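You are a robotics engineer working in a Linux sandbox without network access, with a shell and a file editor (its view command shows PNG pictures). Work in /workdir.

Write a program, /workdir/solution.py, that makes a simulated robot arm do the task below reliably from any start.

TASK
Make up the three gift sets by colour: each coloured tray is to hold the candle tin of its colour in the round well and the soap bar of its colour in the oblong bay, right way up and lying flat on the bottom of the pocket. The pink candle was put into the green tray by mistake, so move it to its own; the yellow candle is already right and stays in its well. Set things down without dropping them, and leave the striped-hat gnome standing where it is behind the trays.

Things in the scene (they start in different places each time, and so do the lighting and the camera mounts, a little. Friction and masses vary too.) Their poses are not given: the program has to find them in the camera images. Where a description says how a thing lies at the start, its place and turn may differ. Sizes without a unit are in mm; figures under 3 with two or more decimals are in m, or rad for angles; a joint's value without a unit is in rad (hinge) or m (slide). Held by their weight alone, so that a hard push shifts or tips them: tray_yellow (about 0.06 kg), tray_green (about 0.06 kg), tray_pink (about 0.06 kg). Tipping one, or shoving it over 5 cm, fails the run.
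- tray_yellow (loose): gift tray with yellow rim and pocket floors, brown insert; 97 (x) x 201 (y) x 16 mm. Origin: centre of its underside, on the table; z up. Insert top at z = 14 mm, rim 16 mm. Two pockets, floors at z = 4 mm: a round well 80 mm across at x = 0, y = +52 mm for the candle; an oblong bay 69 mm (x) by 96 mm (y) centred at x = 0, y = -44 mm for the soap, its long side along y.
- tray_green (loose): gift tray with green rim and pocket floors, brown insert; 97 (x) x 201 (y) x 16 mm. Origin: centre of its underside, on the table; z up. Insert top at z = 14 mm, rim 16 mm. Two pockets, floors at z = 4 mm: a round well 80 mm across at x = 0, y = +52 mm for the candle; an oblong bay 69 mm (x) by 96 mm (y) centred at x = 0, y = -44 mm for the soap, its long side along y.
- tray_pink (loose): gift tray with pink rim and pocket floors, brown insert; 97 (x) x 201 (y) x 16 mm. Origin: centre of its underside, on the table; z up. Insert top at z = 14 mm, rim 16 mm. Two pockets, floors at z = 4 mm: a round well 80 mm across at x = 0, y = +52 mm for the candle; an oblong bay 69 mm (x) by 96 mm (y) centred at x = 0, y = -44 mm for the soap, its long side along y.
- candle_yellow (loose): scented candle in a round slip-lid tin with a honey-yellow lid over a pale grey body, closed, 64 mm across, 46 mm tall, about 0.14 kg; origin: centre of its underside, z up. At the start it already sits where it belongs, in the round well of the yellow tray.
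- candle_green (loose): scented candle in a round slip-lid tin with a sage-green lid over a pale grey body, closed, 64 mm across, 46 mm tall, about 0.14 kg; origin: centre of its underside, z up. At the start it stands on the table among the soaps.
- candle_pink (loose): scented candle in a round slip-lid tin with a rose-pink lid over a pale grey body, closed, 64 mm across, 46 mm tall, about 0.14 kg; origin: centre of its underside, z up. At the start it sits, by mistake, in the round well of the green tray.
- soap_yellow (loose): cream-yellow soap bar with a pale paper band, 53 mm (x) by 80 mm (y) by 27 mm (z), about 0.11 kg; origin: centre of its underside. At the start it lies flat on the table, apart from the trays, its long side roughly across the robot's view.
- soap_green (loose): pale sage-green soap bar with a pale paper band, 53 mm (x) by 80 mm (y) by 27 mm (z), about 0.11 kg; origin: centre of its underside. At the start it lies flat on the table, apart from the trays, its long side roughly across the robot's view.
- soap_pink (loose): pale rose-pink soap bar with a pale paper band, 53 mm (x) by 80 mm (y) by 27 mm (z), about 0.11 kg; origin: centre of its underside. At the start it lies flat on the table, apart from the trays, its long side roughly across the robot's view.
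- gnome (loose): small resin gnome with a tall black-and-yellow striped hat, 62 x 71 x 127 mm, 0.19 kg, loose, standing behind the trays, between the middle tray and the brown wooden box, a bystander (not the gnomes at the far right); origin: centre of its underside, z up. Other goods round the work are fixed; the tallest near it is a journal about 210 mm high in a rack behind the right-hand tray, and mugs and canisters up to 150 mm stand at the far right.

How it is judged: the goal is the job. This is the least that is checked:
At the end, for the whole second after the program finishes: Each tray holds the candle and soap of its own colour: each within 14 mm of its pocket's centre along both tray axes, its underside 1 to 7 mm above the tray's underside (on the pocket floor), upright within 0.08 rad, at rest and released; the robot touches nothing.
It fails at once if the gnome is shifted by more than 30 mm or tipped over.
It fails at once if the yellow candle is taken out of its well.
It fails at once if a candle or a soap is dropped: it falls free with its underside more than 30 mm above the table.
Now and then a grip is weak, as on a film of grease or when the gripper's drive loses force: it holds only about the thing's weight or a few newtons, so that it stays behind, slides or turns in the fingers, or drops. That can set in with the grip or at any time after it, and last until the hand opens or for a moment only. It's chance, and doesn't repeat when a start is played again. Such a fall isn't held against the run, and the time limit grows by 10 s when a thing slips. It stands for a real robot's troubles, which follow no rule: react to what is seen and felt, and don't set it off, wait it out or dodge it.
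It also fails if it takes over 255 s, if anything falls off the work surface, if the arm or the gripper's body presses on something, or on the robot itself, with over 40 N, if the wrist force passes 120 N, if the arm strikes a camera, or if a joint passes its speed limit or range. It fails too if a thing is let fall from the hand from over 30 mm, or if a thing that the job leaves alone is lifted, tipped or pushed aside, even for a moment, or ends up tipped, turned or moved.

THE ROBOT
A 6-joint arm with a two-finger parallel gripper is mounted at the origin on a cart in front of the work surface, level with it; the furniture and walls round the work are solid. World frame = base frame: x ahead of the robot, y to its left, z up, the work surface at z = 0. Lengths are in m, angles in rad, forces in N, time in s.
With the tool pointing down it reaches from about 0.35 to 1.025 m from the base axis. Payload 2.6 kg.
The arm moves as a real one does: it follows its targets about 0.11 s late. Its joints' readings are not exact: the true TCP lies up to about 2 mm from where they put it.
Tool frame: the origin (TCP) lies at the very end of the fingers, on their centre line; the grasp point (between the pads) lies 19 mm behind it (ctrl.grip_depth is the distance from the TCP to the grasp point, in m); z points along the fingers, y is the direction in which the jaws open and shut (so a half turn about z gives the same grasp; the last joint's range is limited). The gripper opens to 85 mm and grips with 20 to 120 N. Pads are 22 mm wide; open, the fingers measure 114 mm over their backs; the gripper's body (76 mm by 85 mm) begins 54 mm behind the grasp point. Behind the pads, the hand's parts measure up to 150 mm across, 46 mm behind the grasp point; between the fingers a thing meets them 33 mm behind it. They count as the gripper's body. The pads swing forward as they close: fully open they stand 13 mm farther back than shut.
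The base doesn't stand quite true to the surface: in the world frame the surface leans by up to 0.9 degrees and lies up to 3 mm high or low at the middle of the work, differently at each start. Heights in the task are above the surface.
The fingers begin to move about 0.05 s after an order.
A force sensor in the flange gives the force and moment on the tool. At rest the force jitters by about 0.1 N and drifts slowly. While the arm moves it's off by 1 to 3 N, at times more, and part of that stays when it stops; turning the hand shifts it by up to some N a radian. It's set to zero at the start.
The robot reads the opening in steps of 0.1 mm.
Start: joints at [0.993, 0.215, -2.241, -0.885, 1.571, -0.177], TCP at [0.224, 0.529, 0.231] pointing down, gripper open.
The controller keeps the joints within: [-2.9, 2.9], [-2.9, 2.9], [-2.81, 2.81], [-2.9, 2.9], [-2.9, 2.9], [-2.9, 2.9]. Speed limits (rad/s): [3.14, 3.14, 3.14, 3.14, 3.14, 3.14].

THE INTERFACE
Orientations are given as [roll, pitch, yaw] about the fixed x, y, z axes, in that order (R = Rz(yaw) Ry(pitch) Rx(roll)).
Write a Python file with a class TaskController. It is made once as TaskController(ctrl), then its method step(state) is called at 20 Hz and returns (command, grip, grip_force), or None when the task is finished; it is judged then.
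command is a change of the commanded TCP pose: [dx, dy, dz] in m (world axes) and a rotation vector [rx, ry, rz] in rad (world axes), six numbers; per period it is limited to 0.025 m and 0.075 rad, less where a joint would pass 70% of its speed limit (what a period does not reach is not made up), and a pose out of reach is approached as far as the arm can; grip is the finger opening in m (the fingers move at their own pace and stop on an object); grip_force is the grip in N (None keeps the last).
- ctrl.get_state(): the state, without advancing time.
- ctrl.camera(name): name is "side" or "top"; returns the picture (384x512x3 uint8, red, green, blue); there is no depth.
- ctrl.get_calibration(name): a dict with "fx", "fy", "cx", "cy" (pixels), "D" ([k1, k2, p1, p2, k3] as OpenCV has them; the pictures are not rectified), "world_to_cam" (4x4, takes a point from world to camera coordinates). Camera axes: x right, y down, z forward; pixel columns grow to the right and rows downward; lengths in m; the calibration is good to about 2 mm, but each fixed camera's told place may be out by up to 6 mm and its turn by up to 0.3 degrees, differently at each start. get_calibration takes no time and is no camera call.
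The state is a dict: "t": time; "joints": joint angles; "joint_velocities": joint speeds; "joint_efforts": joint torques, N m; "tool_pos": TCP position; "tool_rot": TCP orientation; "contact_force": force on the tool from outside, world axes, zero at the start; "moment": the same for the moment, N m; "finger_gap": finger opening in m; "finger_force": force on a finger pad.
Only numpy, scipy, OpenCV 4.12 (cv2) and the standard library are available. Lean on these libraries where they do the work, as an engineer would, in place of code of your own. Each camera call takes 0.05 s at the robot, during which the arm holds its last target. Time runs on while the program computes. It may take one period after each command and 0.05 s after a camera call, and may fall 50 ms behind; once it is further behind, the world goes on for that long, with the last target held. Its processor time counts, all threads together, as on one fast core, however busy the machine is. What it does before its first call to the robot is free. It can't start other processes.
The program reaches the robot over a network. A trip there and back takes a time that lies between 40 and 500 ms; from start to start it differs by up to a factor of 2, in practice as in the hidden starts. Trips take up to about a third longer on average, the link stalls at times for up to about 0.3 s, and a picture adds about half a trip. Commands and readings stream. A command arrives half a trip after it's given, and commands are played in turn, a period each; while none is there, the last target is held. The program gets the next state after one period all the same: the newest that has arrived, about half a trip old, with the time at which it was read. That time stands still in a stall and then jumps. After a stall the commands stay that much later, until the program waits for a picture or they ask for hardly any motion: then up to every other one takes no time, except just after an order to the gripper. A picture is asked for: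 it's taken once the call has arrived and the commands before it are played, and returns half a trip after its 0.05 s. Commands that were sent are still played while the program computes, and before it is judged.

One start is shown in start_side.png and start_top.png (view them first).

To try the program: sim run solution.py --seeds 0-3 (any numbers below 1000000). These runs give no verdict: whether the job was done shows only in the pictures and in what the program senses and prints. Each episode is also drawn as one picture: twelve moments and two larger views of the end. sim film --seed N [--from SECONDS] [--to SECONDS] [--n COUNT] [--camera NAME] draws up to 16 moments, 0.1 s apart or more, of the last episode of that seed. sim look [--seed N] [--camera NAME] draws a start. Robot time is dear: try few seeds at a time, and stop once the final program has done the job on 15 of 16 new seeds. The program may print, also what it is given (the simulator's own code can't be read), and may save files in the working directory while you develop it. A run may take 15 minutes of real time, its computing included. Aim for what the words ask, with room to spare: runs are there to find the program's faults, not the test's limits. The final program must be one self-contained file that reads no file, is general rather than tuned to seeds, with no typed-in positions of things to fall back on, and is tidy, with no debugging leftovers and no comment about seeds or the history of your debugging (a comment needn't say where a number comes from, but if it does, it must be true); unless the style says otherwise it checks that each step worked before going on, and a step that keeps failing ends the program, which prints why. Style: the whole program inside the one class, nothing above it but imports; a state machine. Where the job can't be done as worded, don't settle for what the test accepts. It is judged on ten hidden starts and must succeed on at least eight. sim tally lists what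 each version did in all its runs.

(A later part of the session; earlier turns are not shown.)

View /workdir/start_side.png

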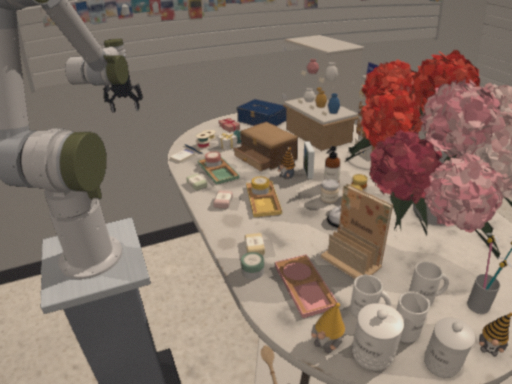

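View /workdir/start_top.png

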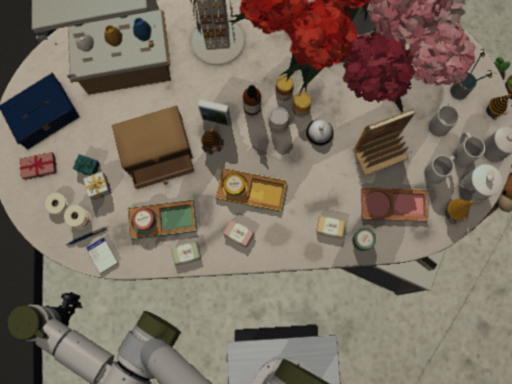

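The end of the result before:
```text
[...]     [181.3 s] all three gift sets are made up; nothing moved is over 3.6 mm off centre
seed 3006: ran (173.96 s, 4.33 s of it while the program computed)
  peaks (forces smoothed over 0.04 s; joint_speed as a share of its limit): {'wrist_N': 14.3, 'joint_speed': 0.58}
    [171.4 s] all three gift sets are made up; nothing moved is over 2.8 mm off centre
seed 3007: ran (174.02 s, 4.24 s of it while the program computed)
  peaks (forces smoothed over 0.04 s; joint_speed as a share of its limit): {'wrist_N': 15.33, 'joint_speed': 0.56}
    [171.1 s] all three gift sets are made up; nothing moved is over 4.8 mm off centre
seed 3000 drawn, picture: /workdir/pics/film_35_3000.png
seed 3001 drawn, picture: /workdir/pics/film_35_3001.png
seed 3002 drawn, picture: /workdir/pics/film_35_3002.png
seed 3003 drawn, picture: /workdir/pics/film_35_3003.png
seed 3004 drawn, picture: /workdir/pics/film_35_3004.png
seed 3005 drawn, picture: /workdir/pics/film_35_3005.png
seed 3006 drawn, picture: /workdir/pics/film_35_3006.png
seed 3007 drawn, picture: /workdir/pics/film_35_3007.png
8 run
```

```bash
cd /workdir; sim run solution.py --seeds 3008-3015 | grep -v -e "try 1" -e printed; sim tally; md5sum solution.py; python3 - <<'E'
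import cv2,glob,numpy as np
for b in (0,1):
    t=[]
    for s in range(3000+8*b,3008+8*b):
        im=cv2.imread(sorted(glob.glob('pics/film_*_%d.png'%s))[-1])
        a=cv2.resize(im[675+130:675+320,130:520],None,fx=2.4,fy=2.4,interpolation=cv2.INTER_CUBIC);cv2.putText(a,str(s),(5,440),0,1,(255,0,0),2);t.append(a)
    cv2.imwrite('e%d.png'%b,np.vstack([np.hstack(t[i:i+2]) for i in range(0,8,2)]))
t=[]
for s in range(3000,3016):
    im=cv2.imread(sorted(glob.glob('pics/film_*_%d.png'%s))[-1])
    t.append(cv2.resize(im[675+150:675+385,600+200:600+410],None,fx=2.2,fy=2.2,interpolation=cv2.INTER_CUBIC))
cv2.imwrite('e2.png',np.vstack([np.hstack(t[i:i+4]) for i in range(0,16,4)]))
E
```

View /workdir/e0.png

View /workdir/e1.png

View /workdir/e2.png

```text
seed 3008: ran (149.08 s, 4.13 s of it while the program computed)
  peaks (forces smoothed over 0.04 s; joint_speed as a share of its limit): {'wrist_N': 12.6, 'joint_speed': 0.61}
    [146.6 s] all three gift sets are made up; nothing moved is over 2.2 mm off centre
seed 3009: ran (184.62 s, 4.08 s of it while the program computed)
  peaks (forces smoothed over 0.04 s; joint_speed as a share of its limit): {'wrist_N': 16.04, 'joint_speed': 0.47}
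    [181.8 s] all three gift sets are made up; nothing moved is over 2.2 mm off centre
seed 3010: ran (180.87 s, 4.7 s of it while the program computed)
  peaks (forces smoothed over 0.04 s; joint_speed as a share of its limit): {'wrist_N': 15.32, 'joint_speed': 0.57}
    [ 82.4 s] the green candle slipped
    [ 86.6 s] going for the green candle, try 2
    [178.1 s] all three gift sets are made up; nothing moved is over 1.2 mm off centre
seed 3011: ran (181.61 s, 4.23 s of it while the program computed)
  peaks (forces smoothed over 0.04 s; joint_speed as a share of its limit): {'wrist_N': 16.25, 'joint_speed': 0.52}
    [ 94.6 s] the green candle touched 4 mm early
    [178.7 s] all three gift sets are made up; nothing moved is over 3.2 mm off centre
seed 3012: ran (151.65 s, 4.07 s of it while the program computed)
  peaks (forces smoothed over 0.04 s; joint_speed as a share of its limit): {'wrist_N': 11.0, 'joint_speed': 0.46}
    [149.2 s] all three gift sets are made up; nothing moved is over 5.0 mm off centre
seed 3013: ran (181.77 s, 4.63 s of it while the program computed)
  peaks (forces smoothed over 0.04 s; joint_speed as a share of its limit): {'wrist_N': 17.91, 'joint_speed': 0.56}
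    [116.2 s] the yellow soap touched 6 mm early
    [178.8 s] all three gift sets are made up; nothing moved is over 3.3 mm off centre
seed 3014: ran (159.54 s, 4.38 s of it while the program computed)
  peaks (forces smoothed over 0.04 s; joint_speed as a share of its limit): {'wrist_N': 16.56, 'joint_speed': 0.53}
    [156.9 s] all three gift sets are made up; nothing moved is over 2.8 mm off centre
seed 3015: ran (197.1 s, 6.01 s of it while the program computed)
  peaks (forces smoothed over 0.04 s; joint_speed as a share of its limit): {'wrist_N': 13.57, 'joint_speed': 0.51}
    [ 82.0 s] the green candle slipped
    [ 86.1 s] going for the green candle, try 2
    [164.4 s] the pink soap slipped
    [168.2 s] going for the pink soap, try 2
    [194.3 s] all three gift sets are made up; nothing moved is over 2.7 mm off centre
seed 3008 drawn, picture: /workdir/pics/film_43_3008.png
seed 3009 drawn, picture: /workdir/pics/film_43_3009.png
seed 3010 drawn, picture: /workdir/pics/film_43_3010.png
seed 3011 drawn, picture: /workdir/pics/film_43_3011.png
seed 3012 drawn, picture: /workdir/pics/film_43_3012.png
seed 3013 drawn, picture: /workdir/pics/film_43_3013.png
seed 3014 drawn, picture: /workdir/pics/film_43_3014.png
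seed 3015 drawn, picture: /workdir/pics/film_43_3015.png
8 run
version 1, probe.py: 1 runs, on seeds 0; peak wrist force 0 N, highest fall 0 mm, largest shift of a thing to be left alone 0 mm
version 2, probe2.py: 1 runs, on seeds 0; peak wrist force 22 N, highest fall 0 mm, largest shift of a thing to be left alone 0 mm
version 3, dbg.py: 1 runs, on seeds 24; peak wrist force 18 N, highest fall 0 mm, largest shift of a thing to be left alone 0 mm
version 4, dbg.py: 4 runs, on seeds 88-91; peak wrist force 14 N, highest fall 0 mm, largest shift of a thing to be left alone 0 mm
version 5, drop_test.py: 3 runs, on seeds 95-97; peak wrist force 30 N, highest fall 39 mm, largest shift of a thing to be left alone 0 mm
version 6, drop_test.py: 4 runs, on seeds 3,15,30,39; peak wrist force 30 N, highest fall 30 mm, largest shift of a thing to be left alone 0 mm
version 7, drop_test.py: 3 runs, on seeds 15,30,39; peak wrist force 15 N, highest fall 18 mm, largest shift of a thing to be left alone 0 mm
version 8, solution.py: 8 runs, on seeds 2000-2007; peak wrist force 25 N, highest fall 0 mm, largest shift of a thing to be left alone 0 mm
version 9, dbg.py: 1 runs, on seeds 2004; peak wrist force 9 N, highest fall 0 mm, largest shift of a thing to be left alone 0 mm
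version 10, dbg.py: 1 runs, on seeds 2004; peak wrist force 12 N, highest fall 0 mm, largest shift of a thing to be left alone 0 mm
version 11, solution.py as it stands: 16 runs, on seeds 3000-3015; peak wrist force 20 N, highest fall 8 mm, largest shift of a thing to be left alone 0 mm
d201eccf7e44175c2494095c6c5e5ca6  solution.py
```

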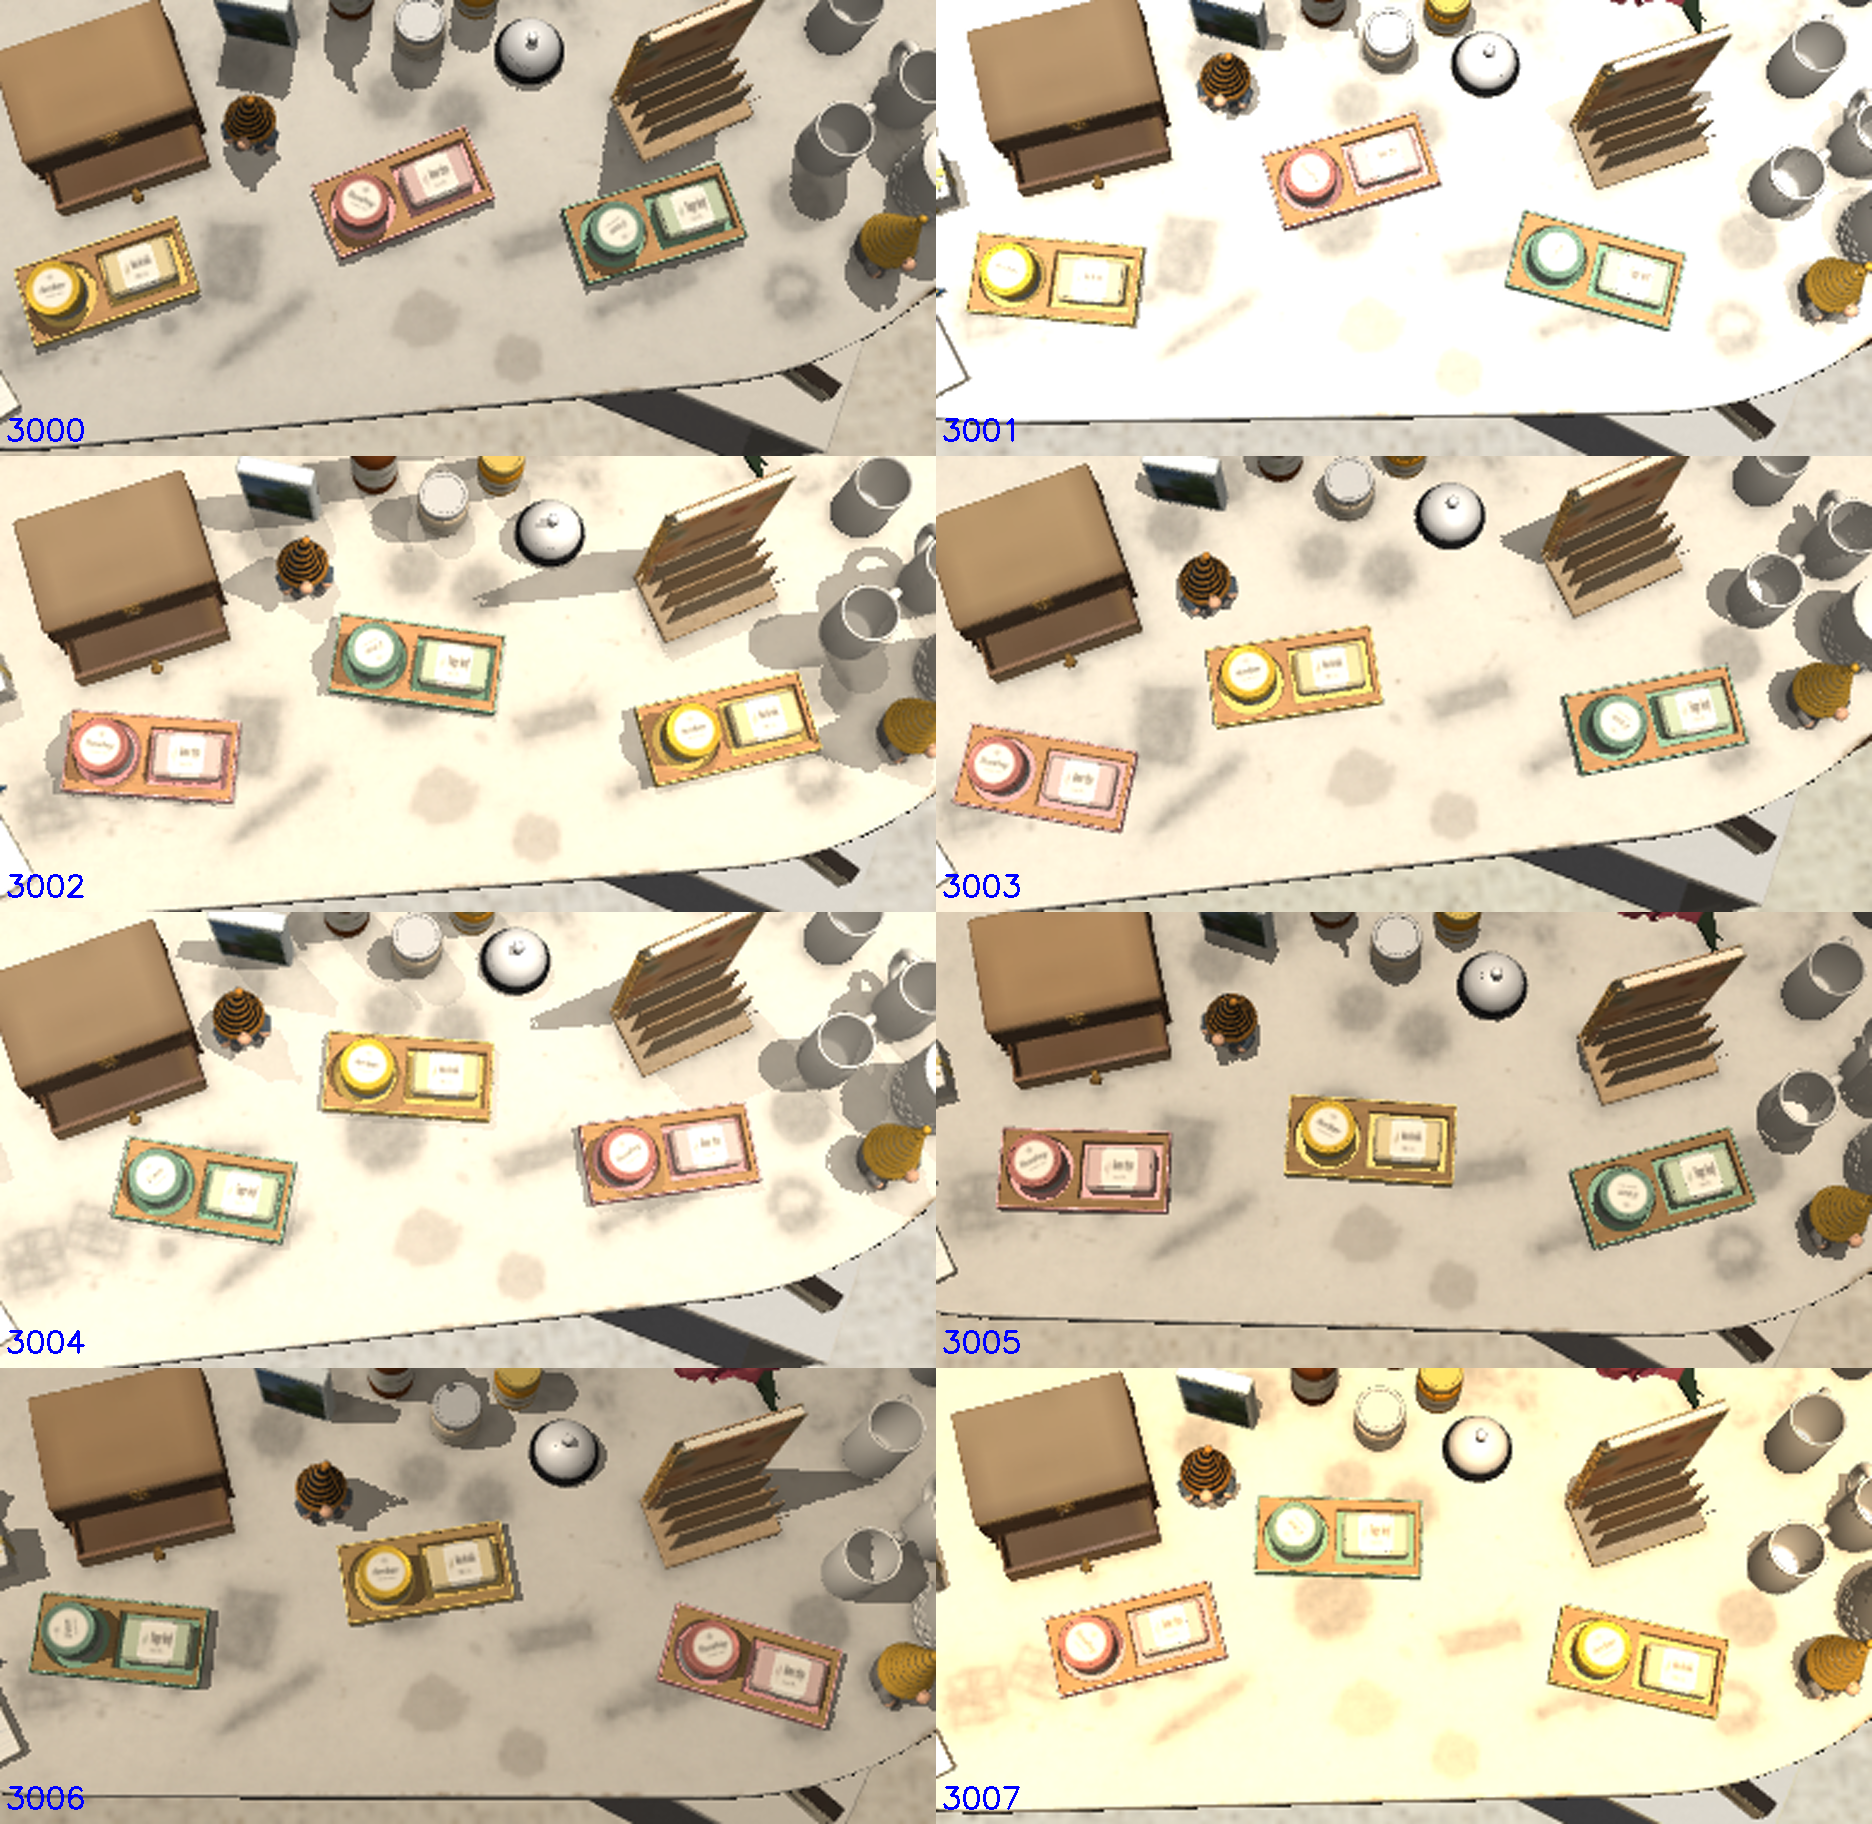

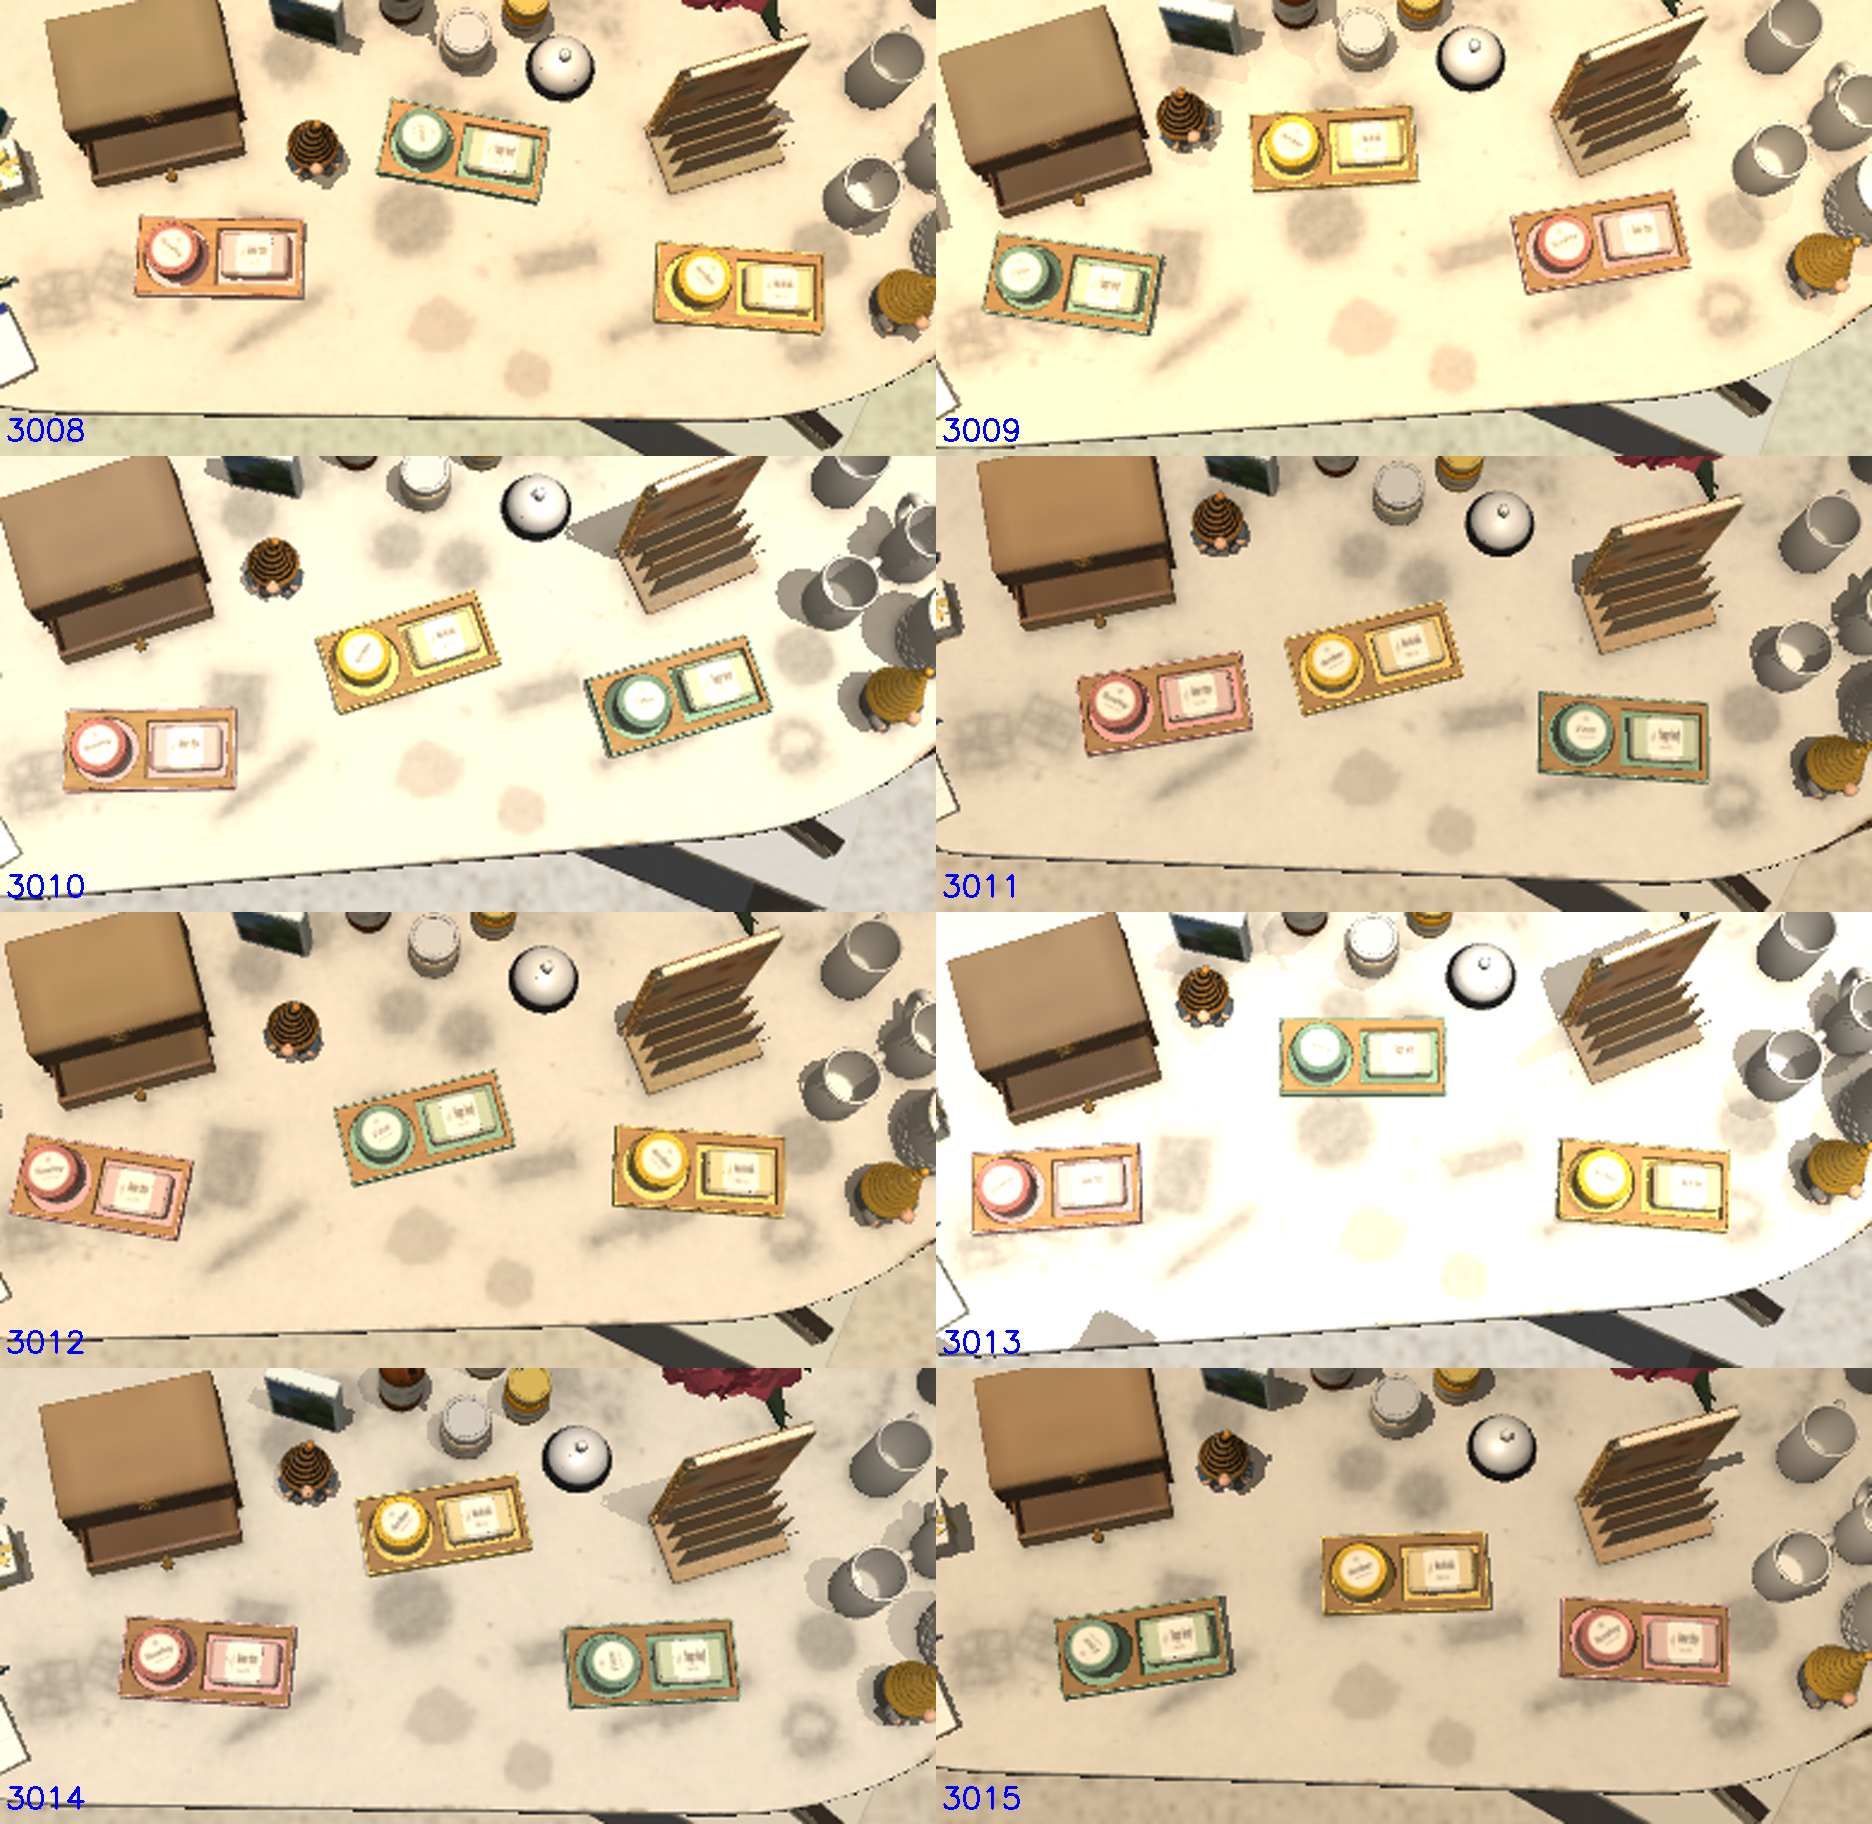

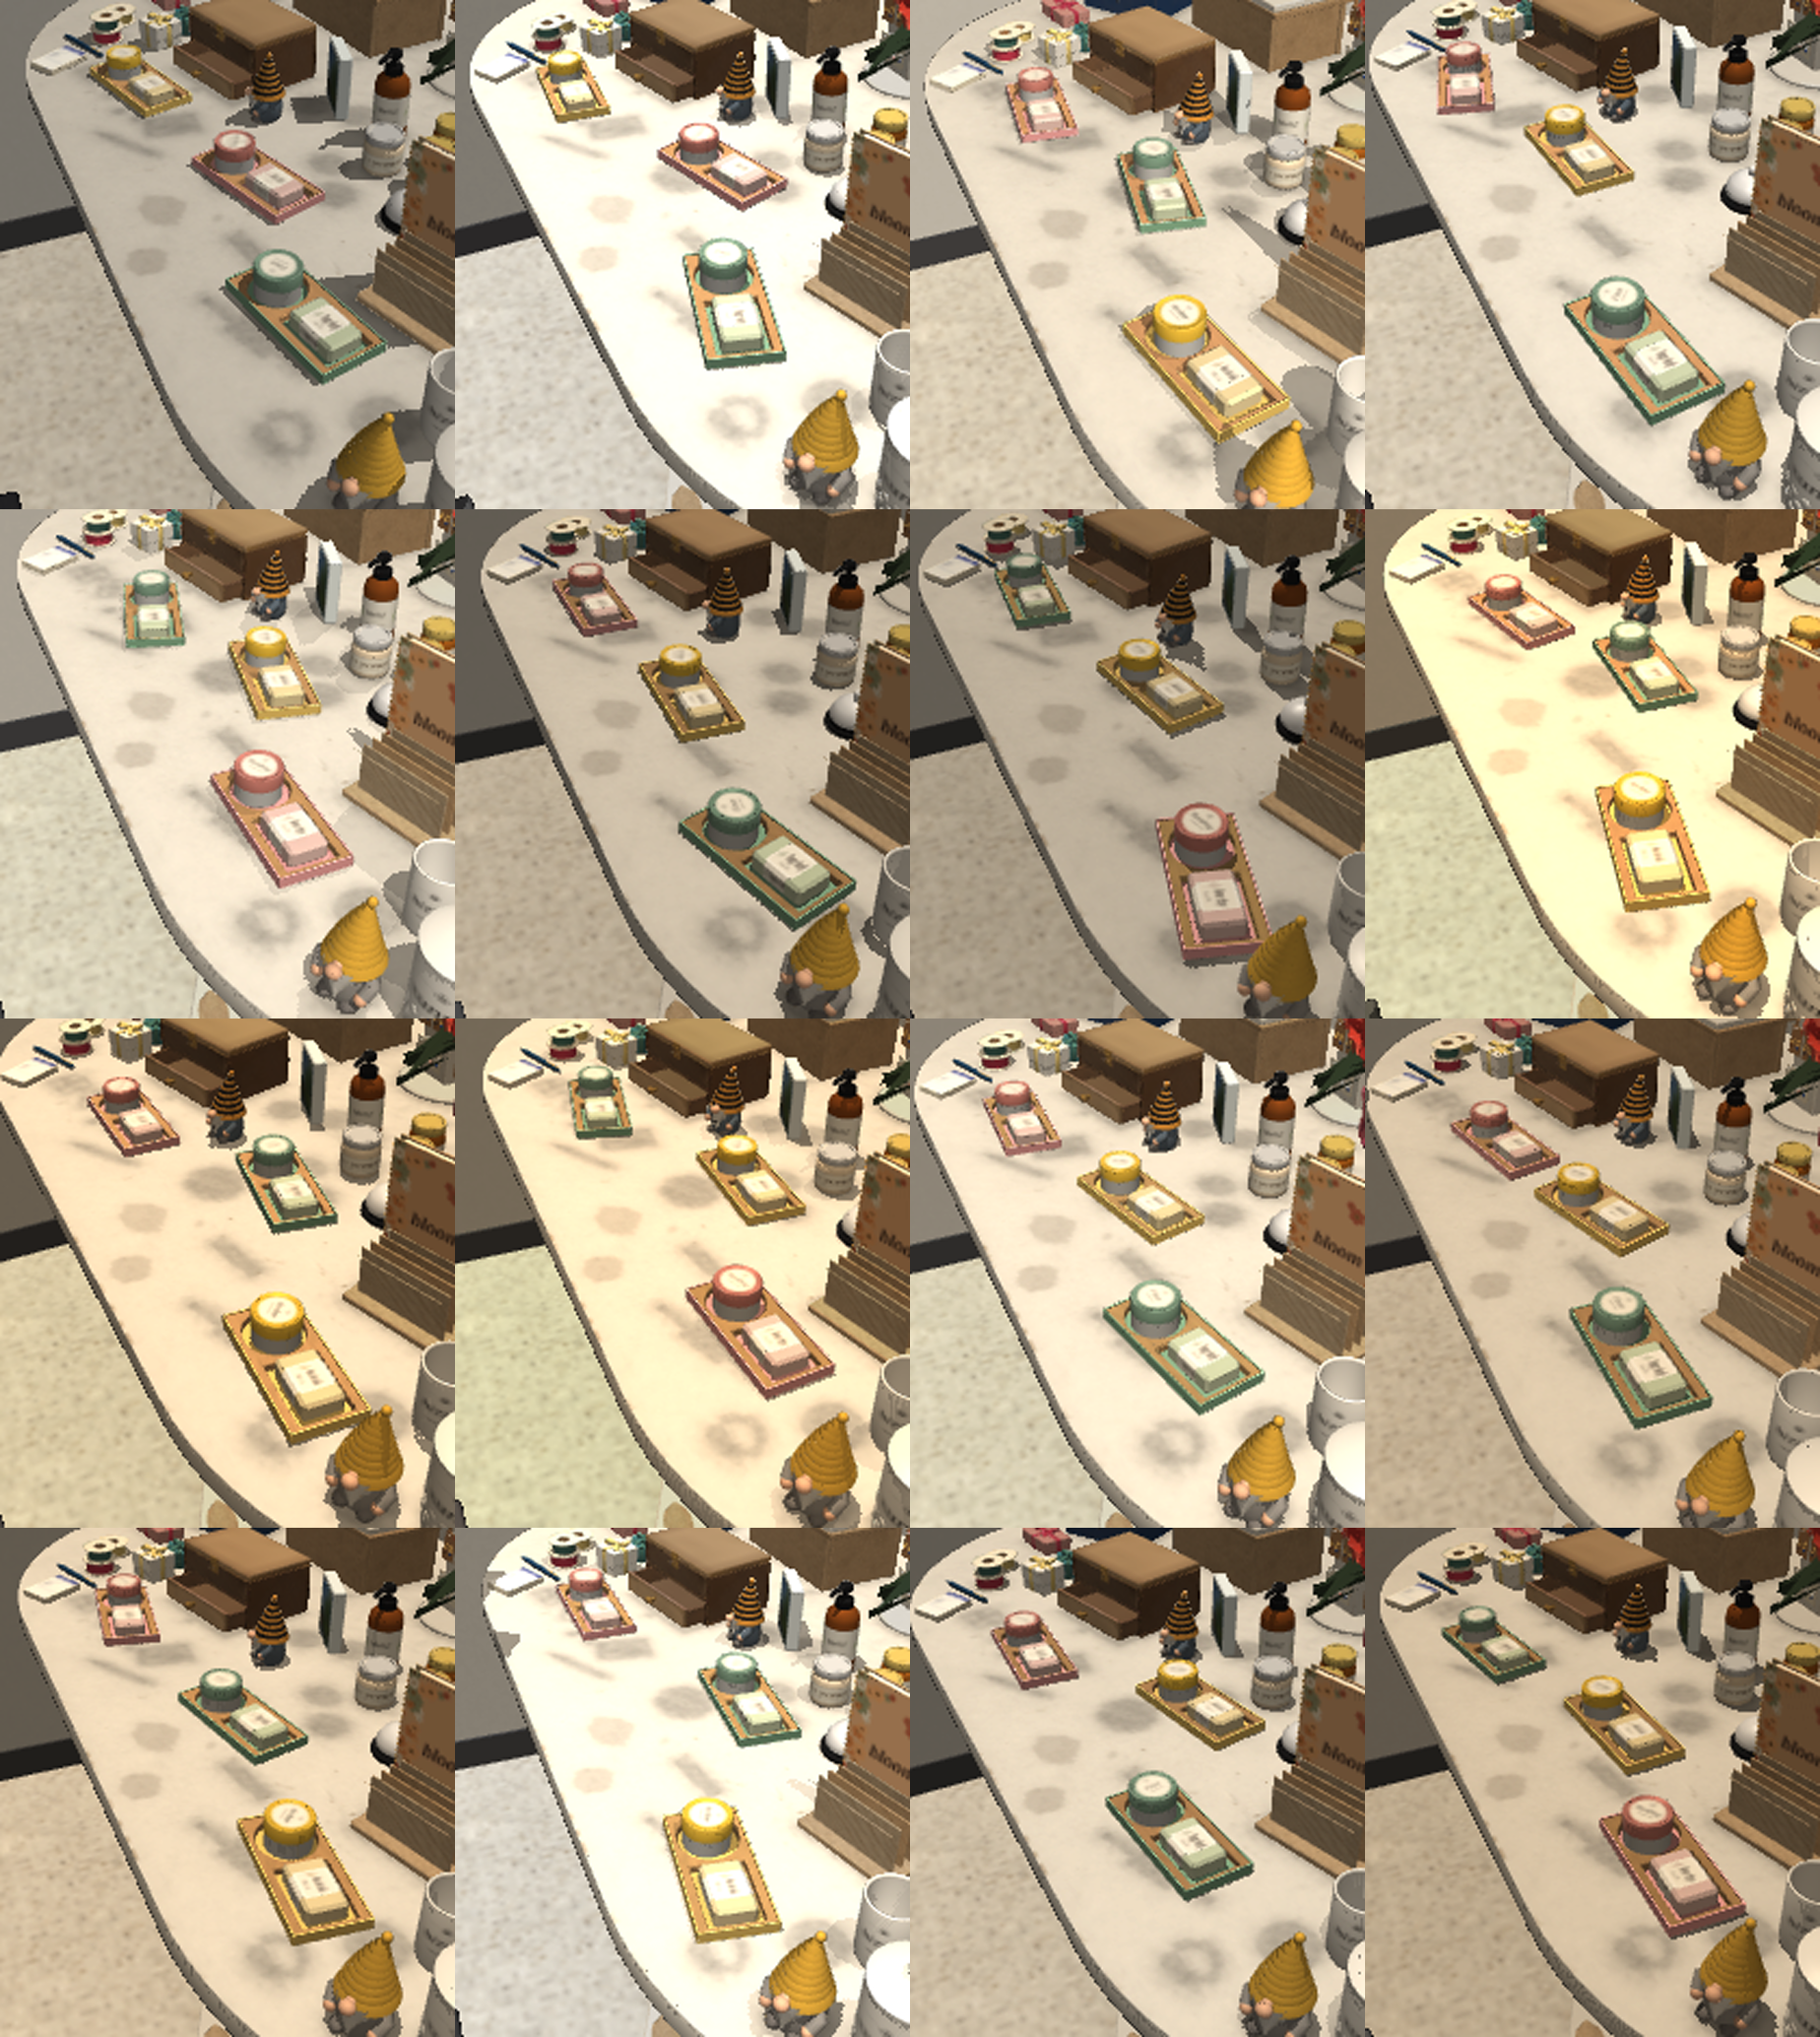

